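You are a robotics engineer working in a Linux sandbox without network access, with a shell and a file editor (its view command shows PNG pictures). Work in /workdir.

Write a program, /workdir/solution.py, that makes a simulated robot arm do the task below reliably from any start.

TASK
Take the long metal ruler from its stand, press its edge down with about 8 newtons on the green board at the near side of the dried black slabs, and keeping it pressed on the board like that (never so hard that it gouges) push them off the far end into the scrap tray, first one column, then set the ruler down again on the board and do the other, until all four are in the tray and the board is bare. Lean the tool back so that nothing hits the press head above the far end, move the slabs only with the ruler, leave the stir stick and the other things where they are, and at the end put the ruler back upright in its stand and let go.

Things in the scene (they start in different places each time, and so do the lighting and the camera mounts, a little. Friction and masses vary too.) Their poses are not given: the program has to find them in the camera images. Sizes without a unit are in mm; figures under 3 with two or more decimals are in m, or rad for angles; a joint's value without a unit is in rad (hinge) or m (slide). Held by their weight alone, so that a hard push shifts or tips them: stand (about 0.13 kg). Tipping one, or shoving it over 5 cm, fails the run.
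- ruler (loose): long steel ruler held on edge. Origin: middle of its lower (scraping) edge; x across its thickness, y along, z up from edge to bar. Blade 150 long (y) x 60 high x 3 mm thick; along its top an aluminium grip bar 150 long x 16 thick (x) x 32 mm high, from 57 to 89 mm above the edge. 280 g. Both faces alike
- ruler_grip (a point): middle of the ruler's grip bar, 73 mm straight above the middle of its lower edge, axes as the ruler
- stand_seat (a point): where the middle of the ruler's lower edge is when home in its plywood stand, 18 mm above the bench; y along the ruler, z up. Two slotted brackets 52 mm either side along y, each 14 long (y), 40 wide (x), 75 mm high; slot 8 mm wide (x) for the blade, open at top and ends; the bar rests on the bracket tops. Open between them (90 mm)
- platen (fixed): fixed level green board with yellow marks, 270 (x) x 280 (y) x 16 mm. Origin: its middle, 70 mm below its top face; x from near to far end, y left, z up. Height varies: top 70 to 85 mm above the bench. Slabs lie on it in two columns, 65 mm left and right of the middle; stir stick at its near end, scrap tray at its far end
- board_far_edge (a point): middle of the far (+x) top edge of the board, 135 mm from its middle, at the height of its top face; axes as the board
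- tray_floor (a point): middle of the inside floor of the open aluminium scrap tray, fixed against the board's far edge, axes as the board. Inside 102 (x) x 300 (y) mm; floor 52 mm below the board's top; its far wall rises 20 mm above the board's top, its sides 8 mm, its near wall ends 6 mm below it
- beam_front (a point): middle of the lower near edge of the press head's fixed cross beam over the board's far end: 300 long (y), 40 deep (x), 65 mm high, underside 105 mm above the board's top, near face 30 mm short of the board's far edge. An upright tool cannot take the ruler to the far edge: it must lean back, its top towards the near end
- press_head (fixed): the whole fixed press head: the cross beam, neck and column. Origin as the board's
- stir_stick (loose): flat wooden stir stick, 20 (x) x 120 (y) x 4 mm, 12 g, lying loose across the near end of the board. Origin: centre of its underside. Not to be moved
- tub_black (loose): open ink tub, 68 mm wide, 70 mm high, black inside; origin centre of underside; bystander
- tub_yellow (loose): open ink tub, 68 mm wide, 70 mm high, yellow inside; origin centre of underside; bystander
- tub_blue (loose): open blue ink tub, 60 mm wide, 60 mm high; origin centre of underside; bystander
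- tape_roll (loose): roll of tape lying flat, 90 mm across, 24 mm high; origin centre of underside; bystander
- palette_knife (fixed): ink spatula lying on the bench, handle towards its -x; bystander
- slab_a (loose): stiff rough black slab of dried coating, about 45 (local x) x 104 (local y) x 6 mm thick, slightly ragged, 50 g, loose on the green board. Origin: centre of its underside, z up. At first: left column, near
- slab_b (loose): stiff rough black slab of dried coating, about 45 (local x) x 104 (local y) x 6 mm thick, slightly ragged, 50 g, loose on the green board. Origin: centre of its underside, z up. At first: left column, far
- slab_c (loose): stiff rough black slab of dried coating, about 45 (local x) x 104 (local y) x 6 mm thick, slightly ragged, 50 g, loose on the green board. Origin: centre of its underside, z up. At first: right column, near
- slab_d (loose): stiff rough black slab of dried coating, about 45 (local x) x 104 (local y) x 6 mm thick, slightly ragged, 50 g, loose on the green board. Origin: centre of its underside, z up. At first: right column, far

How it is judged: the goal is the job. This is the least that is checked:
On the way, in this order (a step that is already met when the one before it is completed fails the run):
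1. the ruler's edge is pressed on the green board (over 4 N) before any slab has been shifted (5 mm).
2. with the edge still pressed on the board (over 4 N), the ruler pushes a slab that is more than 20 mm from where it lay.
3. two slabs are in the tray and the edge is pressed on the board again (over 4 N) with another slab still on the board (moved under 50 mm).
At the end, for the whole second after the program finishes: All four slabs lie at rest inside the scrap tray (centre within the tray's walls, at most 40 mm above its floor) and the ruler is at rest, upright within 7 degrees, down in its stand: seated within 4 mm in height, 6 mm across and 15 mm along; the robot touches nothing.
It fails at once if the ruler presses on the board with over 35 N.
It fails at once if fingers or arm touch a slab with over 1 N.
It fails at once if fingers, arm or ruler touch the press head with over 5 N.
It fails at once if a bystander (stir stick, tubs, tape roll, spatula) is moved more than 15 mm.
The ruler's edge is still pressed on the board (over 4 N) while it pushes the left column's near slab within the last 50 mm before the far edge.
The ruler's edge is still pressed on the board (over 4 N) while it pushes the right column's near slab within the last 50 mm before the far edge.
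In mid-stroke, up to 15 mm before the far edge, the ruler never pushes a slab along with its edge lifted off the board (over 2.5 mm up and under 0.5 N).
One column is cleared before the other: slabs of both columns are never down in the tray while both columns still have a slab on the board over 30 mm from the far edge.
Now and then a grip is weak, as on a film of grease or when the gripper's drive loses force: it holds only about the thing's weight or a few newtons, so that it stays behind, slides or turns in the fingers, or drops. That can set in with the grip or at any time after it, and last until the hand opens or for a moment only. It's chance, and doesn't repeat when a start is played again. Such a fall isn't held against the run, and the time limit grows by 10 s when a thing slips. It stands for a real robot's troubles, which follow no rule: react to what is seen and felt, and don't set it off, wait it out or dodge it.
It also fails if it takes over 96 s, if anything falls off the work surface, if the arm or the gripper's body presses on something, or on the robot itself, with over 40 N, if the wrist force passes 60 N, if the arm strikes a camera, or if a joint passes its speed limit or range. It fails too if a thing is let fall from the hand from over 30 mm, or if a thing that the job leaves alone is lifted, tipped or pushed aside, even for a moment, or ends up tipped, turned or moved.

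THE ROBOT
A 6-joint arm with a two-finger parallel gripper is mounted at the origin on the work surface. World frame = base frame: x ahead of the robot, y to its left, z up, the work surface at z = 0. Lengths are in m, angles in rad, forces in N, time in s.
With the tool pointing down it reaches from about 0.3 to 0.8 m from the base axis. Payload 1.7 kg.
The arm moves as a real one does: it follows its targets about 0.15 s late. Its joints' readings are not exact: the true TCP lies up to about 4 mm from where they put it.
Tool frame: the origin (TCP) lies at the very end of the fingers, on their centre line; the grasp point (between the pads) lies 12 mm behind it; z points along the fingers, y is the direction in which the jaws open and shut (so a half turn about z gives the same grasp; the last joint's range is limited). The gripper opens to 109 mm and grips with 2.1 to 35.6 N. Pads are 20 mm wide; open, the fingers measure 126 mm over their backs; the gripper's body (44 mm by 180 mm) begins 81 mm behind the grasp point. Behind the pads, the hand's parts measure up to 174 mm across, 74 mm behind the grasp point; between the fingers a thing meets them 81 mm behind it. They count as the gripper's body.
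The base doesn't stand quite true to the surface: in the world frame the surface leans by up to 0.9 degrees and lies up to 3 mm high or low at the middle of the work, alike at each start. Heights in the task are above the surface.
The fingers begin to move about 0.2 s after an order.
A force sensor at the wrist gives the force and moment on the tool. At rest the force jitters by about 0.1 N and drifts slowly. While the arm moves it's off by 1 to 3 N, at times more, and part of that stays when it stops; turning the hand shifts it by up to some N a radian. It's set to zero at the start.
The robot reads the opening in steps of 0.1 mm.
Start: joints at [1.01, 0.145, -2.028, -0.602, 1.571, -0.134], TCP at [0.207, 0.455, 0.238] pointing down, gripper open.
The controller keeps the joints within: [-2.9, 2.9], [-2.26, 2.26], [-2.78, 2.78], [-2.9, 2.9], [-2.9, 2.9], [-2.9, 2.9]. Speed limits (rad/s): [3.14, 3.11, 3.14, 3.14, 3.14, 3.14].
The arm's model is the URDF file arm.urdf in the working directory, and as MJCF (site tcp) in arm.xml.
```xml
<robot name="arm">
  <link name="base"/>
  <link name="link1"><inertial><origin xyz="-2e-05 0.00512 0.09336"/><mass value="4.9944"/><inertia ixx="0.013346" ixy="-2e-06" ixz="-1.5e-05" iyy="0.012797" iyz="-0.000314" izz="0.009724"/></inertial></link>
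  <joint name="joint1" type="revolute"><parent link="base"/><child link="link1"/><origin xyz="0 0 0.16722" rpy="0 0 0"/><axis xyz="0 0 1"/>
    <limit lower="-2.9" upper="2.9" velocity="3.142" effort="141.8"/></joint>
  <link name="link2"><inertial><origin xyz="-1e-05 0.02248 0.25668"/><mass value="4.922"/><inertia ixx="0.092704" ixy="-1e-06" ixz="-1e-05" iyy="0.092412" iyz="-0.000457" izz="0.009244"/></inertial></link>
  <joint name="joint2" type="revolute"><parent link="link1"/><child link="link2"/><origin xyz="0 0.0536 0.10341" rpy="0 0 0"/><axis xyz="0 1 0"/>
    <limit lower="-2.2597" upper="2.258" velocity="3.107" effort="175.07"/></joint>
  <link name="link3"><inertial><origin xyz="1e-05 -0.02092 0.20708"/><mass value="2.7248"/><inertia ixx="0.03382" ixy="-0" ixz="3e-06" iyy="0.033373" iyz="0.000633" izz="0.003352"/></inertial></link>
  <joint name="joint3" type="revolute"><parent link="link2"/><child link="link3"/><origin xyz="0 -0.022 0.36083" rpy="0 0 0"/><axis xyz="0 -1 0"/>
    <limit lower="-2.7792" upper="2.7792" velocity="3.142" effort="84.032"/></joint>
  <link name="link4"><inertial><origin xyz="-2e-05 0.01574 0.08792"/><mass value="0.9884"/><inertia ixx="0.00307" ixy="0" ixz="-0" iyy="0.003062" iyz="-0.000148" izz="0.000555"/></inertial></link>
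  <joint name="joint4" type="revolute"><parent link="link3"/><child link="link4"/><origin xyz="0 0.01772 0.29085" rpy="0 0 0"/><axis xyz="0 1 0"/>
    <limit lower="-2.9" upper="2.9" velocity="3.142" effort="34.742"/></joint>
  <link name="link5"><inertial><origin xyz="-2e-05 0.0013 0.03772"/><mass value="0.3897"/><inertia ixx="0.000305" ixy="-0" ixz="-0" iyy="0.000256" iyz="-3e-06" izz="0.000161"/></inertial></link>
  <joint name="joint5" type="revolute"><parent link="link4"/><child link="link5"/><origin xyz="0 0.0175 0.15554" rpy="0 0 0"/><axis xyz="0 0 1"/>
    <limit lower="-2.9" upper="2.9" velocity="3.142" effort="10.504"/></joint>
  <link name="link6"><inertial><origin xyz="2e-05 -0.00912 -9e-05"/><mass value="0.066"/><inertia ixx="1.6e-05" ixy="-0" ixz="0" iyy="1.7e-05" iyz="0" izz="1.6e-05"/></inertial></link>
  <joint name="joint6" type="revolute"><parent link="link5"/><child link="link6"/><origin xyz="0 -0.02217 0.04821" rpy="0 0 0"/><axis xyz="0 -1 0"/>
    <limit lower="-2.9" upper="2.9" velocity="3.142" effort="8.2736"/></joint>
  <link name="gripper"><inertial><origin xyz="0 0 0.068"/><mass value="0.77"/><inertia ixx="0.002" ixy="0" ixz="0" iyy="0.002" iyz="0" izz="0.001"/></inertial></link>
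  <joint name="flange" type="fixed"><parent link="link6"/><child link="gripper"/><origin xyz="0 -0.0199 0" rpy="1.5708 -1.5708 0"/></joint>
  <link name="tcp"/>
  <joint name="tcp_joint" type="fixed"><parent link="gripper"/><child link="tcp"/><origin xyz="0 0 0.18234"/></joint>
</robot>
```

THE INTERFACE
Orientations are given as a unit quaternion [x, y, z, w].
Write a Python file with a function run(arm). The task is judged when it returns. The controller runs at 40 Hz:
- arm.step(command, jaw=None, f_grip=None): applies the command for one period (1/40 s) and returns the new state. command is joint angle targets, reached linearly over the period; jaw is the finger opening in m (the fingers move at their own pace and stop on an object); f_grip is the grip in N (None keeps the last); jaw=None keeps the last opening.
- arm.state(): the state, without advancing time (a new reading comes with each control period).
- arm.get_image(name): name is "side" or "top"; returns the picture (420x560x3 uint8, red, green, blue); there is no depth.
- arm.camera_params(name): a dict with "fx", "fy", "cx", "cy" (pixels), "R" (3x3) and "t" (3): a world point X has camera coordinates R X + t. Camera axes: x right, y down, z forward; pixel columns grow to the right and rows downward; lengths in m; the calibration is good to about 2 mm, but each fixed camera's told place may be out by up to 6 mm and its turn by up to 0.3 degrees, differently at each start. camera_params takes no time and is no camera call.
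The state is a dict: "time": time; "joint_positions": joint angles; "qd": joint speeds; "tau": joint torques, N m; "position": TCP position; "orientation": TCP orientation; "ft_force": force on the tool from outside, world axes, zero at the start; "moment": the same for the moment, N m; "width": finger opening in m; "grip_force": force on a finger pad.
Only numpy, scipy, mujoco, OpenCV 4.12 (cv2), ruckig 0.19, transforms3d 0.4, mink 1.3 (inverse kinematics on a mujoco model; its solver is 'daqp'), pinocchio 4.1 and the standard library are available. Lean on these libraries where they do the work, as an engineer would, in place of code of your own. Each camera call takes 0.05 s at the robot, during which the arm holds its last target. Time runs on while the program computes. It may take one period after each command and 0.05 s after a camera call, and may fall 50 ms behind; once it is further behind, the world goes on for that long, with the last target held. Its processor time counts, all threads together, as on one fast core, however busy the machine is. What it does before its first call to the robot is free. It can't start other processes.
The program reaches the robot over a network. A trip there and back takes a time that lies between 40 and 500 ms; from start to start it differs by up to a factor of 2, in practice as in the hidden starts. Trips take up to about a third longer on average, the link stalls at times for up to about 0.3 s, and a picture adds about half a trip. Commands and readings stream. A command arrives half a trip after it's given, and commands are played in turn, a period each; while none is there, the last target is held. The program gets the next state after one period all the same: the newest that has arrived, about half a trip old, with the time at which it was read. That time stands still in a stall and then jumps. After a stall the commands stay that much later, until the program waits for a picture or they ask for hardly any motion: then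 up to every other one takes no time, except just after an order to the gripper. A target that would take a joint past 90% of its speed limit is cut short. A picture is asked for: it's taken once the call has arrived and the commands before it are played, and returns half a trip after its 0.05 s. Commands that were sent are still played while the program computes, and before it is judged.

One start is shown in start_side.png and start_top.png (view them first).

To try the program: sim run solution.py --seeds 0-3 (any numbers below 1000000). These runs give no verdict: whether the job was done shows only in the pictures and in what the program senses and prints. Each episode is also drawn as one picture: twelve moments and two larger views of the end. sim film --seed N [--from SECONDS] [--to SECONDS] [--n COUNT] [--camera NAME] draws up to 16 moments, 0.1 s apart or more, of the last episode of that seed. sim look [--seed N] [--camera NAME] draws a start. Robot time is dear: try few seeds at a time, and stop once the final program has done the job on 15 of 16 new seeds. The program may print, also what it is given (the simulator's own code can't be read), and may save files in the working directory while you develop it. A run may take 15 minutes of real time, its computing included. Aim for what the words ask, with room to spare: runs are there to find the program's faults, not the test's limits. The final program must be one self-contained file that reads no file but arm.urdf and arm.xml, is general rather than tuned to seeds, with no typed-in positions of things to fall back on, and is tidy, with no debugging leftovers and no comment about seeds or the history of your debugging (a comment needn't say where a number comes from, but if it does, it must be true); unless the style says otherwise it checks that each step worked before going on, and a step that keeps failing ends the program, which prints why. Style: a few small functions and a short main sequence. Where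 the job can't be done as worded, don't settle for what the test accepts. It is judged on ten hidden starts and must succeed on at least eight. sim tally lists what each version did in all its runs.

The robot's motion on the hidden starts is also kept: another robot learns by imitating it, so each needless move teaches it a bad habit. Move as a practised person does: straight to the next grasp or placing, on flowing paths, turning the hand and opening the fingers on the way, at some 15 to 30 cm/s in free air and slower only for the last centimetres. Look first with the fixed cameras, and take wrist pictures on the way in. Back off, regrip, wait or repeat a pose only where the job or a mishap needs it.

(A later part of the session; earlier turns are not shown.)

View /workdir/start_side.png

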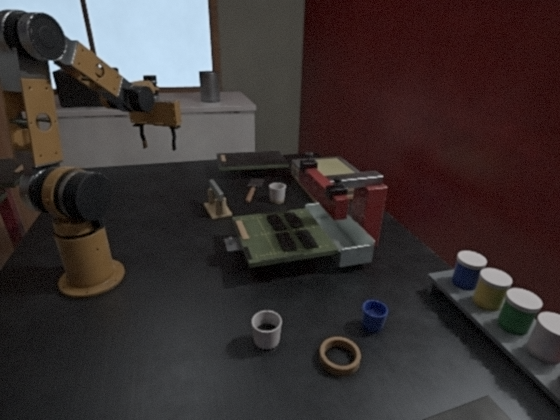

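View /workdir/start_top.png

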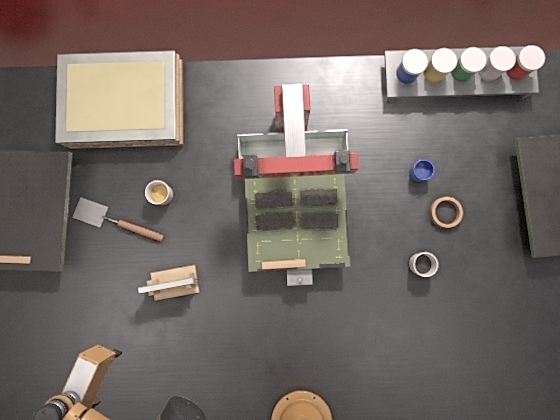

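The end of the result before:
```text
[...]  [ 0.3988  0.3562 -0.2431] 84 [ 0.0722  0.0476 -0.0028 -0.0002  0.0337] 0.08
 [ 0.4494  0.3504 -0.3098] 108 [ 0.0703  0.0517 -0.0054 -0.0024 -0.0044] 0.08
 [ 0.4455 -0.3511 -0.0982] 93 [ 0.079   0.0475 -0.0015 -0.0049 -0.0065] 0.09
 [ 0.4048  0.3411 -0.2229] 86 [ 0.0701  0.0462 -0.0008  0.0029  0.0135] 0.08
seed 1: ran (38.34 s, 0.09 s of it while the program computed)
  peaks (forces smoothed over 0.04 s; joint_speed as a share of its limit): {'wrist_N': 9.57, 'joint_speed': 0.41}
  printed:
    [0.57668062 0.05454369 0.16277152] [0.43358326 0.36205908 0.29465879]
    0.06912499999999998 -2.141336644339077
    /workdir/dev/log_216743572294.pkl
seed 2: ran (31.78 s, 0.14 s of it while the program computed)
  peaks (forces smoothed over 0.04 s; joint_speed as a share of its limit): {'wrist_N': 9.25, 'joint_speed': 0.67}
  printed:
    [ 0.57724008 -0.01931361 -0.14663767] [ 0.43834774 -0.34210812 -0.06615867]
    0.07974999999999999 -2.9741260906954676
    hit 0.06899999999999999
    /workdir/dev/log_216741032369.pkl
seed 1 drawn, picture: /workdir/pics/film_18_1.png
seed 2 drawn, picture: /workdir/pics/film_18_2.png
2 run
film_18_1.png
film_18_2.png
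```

View /workdir/pics/film_18_1.png

```bash
cd /workdir/dev; cat > plot.py <<'E'
import pickle,sys,cv2,numpy as np,mujoco
from scipy.spatial.transform import Rotation as Ro
m=mujoco.MjModel.from_xml_path('/workdir/arm.xml');d=mujoco.MjData(m)
def fk(q):
    d.qpos[:]=q;mujoco.mj_kinematics(m,d);T=np.eye(4);T[:3,:3]=d.site_xmat[0].reshape(3,3);T[:3,3]=d.site_xpos[0];return T
def panel(t,Y,name,H=190,W=1900):
    im=np.full((H,W,3),255,'u1');Y=np.array(Y).reshape(len(t),-1);lo,hi=Y.min(),Y.max()+1e-9
    X=lambda t:60+(t-t0)/(t1-t0)*(W-70);t0,t1=t[0],t[-1];V=lambda y:H-14-(y-lo)/(hi-lo)*(H-24)
    st=10**np.floor(np.log10((hi-lo)/3));st*=1 if (hi-lo)/st<8 else 2 if (hi-lo)/st<16 else 5
    for y in np.arange(np.ceil(lo/st)*st,hi,st): cv2.line(im,(60,int(V(y))),(W,int(V(y))),(220,)*3);cv2.putText(im,'%.3g'%round(y,6),(2,int(V(y))+4),0,.45,0)
    for x in range(int(t0)+1,int(t1)+1): cv2.line(im,(int(X(x)),0),(int(X(x)),H),(220,)*3);cv2.putText(im,str(x),(int(X(x)),H-2),0,.4,0)
    for y,c in zip(Y.T,[(0,0,255),(0,160,0),(255,0,0),(0,0,0),(0,160,200),(200,0,200)]): cv2.polylines(im,[np.c_[X(t),V(y)].astype('i4')],0,c,1,cv2.LINE_AA)
    cv2.putText(im,name,(70,16),0,.55,0);return im
def load(f):
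    L,I=pickle.load(open(f,'rb'));A={k:np.array([s[k] for s in L]) for k in L[0]}
    A['T']=np.array([fk(q) for q in A['joint_positions']]);A['e']=(A['T']@[0,0,.061,1])[:,:3];A['ec']=np.array([fk(q)@[0,0,.061,1] for q in A['cmd']])[:,:3]
    return A,I
if __name__=='__main__':
    A,I=load(sys.argv[1]);t=A['time'];k=np.ones(len(t),bool)
    if len(sys.argv)>2:k=(t>float(sys.argv[2]))&(t<float(sys.argv[3]))
    P=[('edge',A['e']),('z meas,cmd',np.c_[A['e'][:,2],A['ec'][:,2]].clip(.055,.095)*1e3),('F',A['ft_force']),('M',A['moment']),('w',A['width'].clip(0,.03)*1e3),('grip',A['grip_force']),('q',A['joint_positions'])]
    cv2.imwrite('p.png',np.vstack([panel(t[k],y[k],n,300 if n[0] in'Fz' else 170) for n,y in P]))
E
python plot.py log_216741032369.pkl; cp p.png p2.png; python plot.py log_216743572294.pkl
python - <<'E'
from plot import *
o=[]
for f in('log_216743572294.pkl','log_216741032369.pkl'):
    A,I=load(f)
    for k in(0,1): o.append(np.hstack([I[2*j+k][1] for j in(1,3,4,5)]))
cv2.imwrite('f.png',np.vstack(o)[...,::-1])
E
```

View /workdir/dev/p.png

View /workdir/dev/p2.png

View /workdir/dev/f.png

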